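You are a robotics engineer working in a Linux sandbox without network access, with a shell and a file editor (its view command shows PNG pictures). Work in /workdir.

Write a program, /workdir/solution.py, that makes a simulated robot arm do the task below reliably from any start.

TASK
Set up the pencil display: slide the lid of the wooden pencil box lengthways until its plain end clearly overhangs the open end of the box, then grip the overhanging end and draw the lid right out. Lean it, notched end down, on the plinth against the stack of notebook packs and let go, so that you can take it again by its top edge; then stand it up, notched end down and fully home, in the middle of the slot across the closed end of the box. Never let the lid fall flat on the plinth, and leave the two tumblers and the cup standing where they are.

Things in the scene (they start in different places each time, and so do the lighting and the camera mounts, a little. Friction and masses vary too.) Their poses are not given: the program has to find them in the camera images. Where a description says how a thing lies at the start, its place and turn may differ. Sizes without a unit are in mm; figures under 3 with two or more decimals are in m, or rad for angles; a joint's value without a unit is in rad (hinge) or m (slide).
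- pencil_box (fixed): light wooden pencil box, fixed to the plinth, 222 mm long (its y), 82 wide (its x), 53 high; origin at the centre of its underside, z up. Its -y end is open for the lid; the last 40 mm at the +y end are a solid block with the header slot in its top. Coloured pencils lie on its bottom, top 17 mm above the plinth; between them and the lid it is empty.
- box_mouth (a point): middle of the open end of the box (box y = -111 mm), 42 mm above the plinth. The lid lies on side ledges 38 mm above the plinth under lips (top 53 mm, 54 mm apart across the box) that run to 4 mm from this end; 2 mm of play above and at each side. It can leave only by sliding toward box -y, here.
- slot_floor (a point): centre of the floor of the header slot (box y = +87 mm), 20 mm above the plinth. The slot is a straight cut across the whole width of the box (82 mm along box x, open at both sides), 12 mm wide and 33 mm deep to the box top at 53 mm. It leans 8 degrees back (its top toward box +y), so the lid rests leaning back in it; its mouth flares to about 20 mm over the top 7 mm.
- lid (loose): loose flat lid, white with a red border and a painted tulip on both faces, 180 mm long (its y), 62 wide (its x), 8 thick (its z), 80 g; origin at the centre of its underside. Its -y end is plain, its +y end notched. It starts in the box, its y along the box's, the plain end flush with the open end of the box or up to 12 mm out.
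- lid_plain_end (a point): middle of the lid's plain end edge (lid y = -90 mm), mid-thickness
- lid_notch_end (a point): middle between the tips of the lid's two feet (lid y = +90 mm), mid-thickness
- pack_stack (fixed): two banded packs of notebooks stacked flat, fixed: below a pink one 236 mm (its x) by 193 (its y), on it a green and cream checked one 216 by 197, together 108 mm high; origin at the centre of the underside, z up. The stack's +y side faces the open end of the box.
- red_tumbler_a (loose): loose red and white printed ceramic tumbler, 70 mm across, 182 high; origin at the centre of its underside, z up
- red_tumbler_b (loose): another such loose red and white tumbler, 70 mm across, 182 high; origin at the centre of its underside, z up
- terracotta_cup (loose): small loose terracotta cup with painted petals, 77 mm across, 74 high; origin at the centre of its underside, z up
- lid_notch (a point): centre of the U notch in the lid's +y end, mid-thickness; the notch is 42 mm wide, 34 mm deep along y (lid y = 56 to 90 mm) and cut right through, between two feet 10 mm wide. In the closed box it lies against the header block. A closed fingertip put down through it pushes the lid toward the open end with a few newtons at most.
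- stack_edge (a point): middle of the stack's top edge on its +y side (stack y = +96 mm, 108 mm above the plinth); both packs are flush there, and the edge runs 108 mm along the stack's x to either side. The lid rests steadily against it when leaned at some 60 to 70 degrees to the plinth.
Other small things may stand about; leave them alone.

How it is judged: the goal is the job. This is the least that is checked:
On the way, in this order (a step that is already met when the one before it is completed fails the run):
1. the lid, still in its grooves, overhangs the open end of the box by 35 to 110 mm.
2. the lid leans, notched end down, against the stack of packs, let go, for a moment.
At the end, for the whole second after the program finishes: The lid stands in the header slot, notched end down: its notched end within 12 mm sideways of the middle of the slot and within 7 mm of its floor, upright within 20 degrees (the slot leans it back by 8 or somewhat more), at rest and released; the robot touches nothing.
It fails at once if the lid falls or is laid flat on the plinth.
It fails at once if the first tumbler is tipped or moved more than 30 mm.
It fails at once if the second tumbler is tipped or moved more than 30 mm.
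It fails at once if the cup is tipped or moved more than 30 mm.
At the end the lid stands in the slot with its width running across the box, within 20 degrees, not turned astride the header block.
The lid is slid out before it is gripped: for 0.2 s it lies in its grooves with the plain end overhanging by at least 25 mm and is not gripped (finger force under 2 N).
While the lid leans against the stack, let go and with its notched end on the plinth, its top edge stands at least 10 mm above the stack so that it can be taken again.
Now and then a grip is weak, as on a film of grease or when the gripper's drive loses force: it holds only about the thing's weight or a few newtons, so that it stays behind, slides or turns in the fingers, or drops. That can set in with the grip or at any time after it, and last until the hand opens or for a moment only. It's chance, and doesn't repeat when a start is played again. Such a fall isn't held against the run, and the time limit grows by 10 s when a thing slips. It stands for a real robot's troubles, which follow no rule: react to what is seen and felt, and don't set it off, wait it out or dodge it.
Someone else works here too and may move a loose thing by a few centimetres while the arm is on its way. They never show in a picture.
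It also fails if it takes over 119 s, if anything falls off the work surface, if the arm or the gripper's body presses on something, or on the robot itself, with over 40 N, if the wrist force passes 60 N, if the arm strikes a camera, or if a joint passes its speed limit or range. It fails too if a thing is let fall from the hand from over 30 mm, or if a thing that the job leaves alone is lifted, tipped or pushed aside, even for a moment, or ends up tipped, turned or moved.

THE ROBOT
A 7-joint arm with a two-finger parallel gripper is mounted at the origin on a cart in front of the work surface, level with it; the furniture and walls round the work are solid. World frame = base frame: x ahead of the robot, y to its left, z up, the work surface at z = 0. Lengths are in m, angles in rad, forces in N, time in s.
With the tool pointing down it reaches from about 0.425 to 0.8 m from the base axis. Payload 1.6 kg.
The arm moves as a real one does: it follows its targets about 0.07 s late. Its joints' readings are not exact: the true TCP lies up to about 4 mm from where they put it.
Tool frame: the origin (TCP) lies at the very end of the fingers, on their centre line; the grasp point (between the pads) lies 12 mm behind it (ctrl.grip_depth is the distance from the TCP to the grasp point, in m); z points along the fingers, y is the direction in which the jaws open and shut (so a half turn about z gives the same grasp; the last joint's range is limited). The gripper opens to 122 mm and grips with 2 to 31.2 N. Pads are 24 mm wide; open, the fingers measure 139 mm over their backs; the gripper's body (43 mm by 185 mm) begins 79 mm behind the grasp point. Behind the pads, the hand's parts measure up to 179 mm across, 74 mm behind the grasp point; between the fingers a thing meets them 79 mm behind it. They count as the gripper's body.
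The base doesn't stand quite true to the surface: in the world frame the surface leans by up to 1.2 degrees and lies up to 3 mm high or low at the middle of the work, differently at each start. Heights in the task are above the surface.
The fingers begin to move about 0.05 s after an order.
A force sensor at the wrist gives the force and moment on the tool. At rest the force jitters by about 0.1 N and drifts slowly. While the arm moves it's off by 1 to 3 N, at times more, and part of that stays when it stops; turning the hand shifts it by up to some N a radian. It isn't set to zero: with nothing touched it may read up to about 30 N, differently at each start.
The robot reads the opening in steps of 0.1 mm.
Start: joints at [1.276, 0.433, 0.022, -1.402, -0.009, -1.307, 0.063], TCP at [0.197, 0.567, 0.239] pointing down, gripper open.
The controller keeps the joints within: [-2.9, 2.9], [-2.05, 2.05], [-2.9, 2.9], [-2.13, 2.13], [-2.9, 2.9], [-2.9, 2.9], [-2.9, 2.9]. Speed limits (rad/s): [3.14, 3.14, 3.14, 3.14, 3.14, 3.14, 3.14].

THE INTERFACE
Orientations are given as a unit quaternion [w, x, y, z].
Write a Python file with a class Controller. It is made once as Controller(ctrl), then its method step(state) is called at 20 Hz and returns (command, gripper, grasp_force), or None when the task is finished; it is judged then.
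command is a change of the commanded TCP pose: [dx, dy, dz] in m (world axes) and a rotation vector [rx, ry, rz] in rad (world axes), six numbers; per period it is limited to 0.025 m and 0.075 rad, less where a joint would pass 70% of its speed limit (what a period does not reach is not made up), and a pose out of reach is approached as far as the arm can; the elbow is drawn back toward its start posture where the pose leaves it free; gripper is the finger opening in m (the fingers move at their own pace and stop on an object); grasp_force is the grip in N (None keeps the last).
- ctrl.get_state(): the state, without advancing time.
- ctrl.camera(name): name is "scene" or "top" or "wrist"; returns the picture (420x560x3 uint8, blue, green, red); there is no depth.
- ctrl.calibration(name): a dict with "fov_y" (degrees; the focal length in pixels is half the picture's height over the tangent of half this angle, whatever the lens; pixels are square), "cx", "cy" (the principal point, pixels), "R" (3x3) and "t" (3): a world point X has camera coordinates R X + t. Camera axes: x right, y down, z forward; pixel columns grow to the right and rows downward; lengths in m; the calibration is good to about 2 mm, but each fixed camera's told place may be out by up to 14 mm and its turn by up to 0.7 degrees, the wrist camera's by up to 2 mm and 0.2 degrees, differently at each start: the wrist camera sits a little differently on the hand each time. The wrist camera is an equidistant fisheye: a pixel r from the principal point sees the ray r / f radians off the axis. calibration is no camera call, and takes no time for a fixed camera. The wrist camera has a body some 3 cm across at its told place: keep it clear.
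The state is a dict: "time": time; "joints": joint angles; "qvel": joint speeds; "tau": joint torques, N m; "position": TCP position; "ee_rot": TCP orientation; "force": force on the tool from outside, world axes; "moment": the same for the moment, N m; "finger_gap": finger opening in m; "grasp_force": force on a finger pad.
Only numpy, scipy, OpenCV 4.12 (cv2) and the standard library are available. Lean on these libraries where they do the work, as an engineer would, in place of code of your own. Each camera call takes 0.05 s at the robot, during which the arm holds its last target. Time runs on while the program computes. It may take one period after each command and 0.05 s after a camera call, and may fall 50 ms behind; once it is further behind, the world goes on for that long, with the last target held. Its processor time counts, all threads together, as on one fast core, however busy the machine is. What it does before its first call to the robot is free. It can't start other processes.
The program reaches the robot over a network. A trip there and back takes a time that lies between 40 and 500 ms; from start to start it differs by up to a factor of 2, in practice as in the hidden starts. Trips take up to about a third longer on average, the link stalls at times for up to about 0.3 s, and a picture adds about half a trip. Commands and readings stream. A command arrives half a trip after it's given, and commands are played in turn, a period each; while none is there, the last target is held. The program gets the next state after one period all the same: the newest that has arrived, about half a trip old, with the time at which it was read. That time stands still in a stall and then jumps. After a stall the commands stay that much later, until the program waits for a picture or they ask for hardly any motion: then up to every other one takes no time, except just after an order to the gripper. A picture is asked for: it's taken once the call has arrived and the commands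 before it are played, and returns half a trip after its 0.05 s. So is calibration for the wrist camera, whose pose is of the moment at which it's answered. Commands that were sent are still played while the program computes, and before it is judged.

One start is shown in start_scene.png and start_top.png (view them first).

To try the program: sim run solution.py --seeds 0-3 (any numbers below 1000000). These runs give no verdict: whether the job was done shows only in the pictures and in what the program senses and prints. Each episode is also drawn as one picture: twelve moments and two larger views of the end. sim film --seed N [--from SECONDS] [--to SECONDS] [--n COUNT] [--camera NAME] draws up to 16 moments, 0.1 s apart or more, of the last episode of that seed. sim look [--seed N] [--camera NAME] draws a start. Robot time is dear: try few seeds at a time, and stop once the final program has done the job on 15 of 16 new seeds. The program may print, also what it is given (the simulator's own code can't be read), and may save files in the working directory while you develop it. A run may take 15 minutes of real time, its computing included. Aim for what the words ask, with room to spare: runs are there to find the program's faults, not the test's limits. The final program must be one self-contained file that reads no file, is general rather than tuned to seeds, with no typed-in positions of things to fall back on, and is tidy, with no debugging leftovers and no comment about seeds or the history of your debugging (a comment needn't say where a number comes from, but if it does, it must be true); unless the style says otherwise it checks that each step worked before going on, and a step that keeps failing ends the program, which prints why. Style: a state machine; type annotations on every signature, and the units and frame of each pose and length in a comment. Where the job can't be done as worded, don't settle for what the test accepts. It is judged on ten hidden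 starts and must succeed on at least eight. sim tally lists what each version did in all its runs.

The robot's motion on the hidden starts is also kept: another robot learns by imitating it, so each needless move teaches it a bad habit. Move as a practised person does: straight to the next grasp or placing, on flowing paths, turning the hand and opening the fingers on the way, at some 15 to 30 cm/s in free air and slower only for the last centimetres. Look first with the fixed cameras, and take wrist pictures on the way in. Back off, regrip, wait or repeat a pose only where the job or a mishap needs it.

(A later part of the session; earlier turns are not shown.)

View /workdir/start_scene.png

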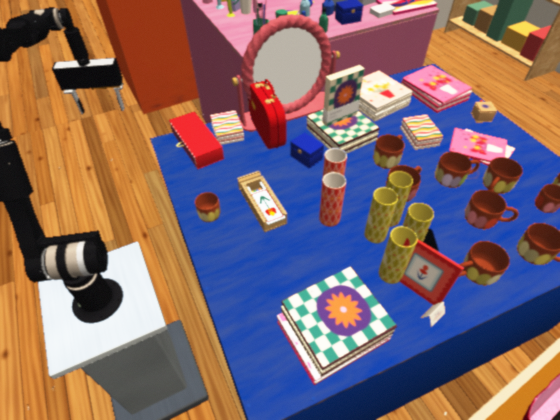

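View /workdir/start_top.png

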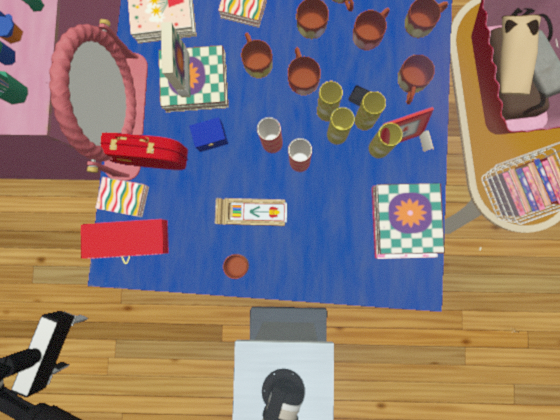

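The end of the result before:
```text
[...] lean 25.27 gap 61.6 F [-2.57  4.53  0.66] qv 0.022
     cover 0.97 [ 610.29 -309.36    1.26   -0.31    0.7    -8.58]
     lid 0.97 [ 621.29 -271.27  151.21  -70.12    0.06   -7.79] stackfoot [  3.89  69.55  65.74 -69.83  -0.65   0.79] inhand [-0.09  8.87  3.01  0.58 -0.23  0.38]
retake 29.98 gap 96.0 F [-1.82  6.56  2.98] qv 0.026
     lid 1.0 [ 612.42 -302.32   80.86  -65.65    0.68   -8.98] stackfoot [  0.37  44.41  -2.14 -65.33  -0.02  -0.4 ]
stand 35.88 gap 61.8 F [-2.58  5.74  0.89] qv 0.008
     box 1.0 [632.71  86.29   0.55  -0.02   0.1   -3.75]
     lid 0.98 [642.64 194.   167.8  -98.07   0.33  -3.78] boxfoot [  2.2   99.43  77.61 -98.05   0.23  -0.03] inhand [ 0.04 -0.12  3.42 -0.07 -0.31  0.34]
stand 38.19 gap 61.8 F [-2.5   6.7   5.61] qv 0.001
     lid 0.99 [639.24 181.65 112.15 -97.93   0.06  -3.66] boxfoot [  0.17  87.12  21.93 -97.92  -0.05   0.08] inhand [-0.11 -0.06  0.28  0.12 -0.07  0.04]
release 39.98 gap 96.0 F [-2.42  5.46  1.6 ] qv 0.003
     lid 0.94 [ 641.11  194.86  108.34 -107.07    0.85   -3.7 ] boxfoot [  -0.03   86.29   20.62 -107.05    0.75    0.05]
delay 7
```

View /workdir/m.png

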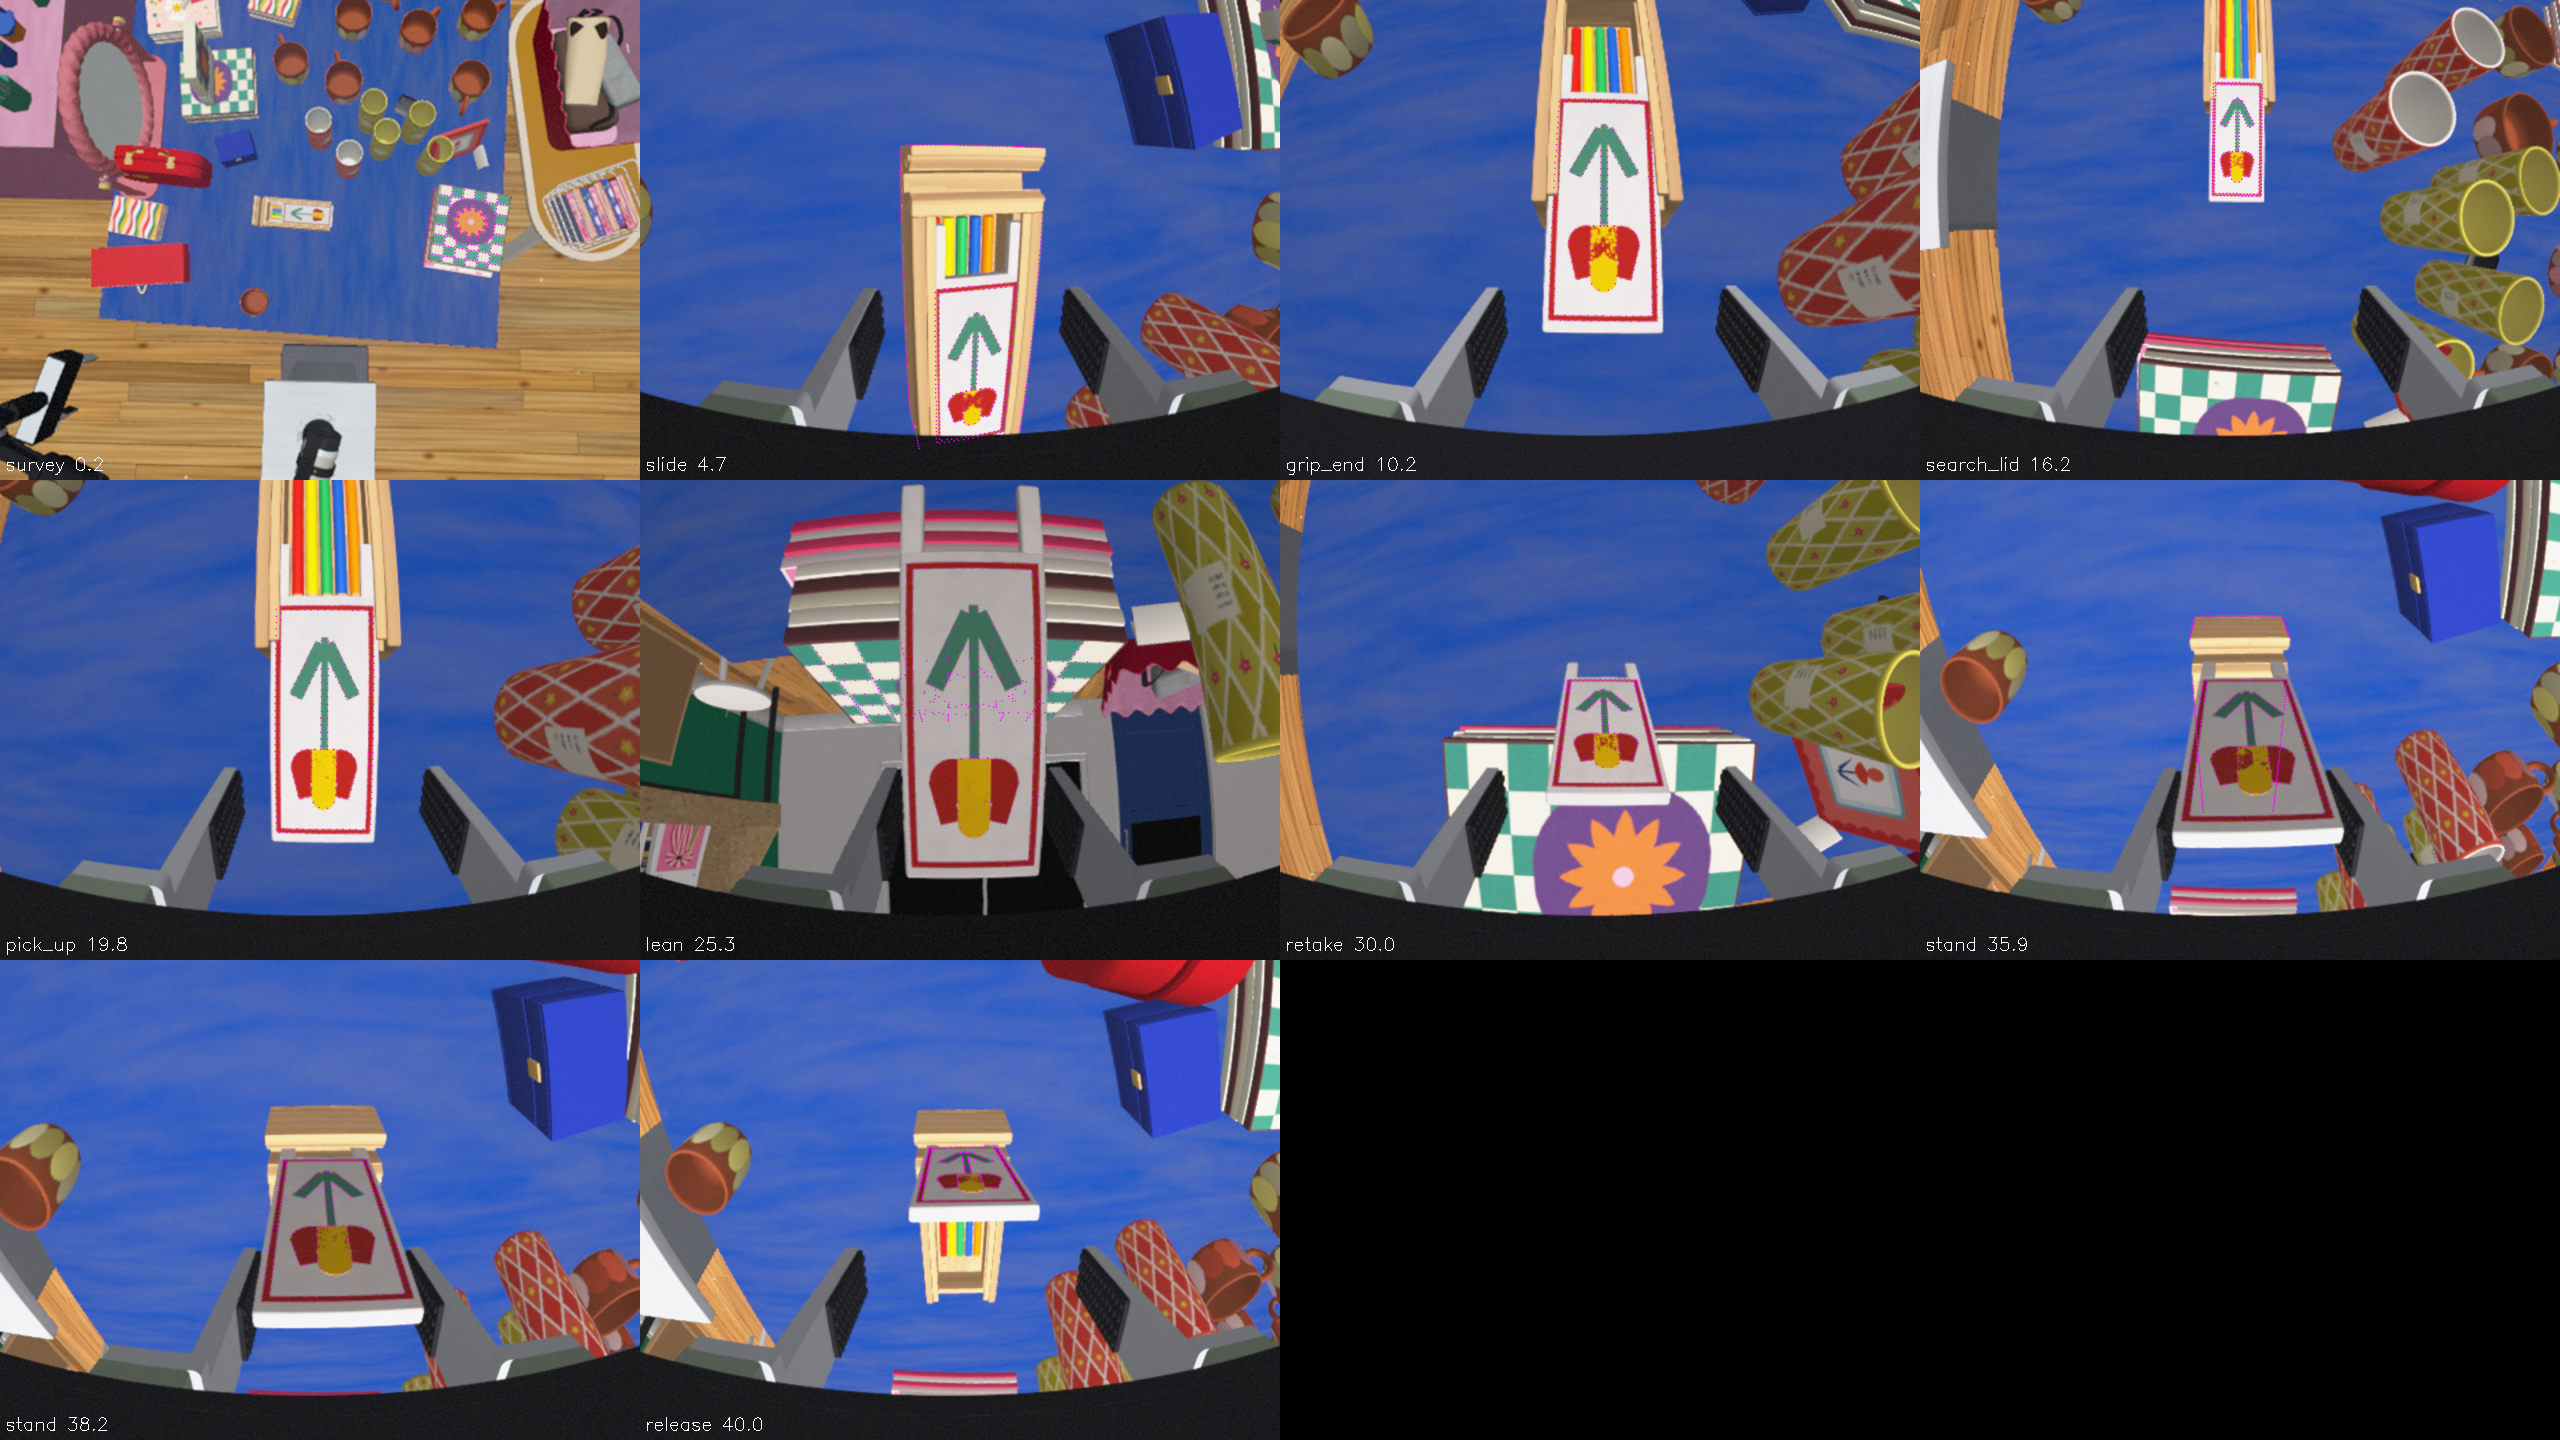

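```bash
cd /workdir; python3 -c "
import cv2,numpy as np
ims=[cv2.resize(cv2.imread(f'data/top/{i}.png')[80:320,170:480],None,fx=2,fy=2) for i in [71,92,122,82,68,58]]
cv2.imwrite('m.png',np.vstack([np.hstack(ims[:3]),np.hstack(ims[3:])]))
h=cv2.cvtColor(cv2.imread('data/top/71.png'),cv2.COLOR_BGR2HSV)
m=cv2.inRange(h,(8,130,150),(20,255,255)); n,l,s,c=cv2.connectedComponentsWithStats(m); print([(c[i].round(),s[i,4]) for i in range(n) if s[i,4]>30 and 350<c[i,0]<450])
"
```

View /workdir/m.png

```text
[(array([416.,  16.]), np.int32(159)), (array([364.,  28.]), np.int32(204)), (array([410.,  71.]), np.int32(264)), (array([447.,  89.]), np.int32(117)), (array([450., 142.]), np.int32(210)), (array([449., 203.]), np.int32(144))]
```

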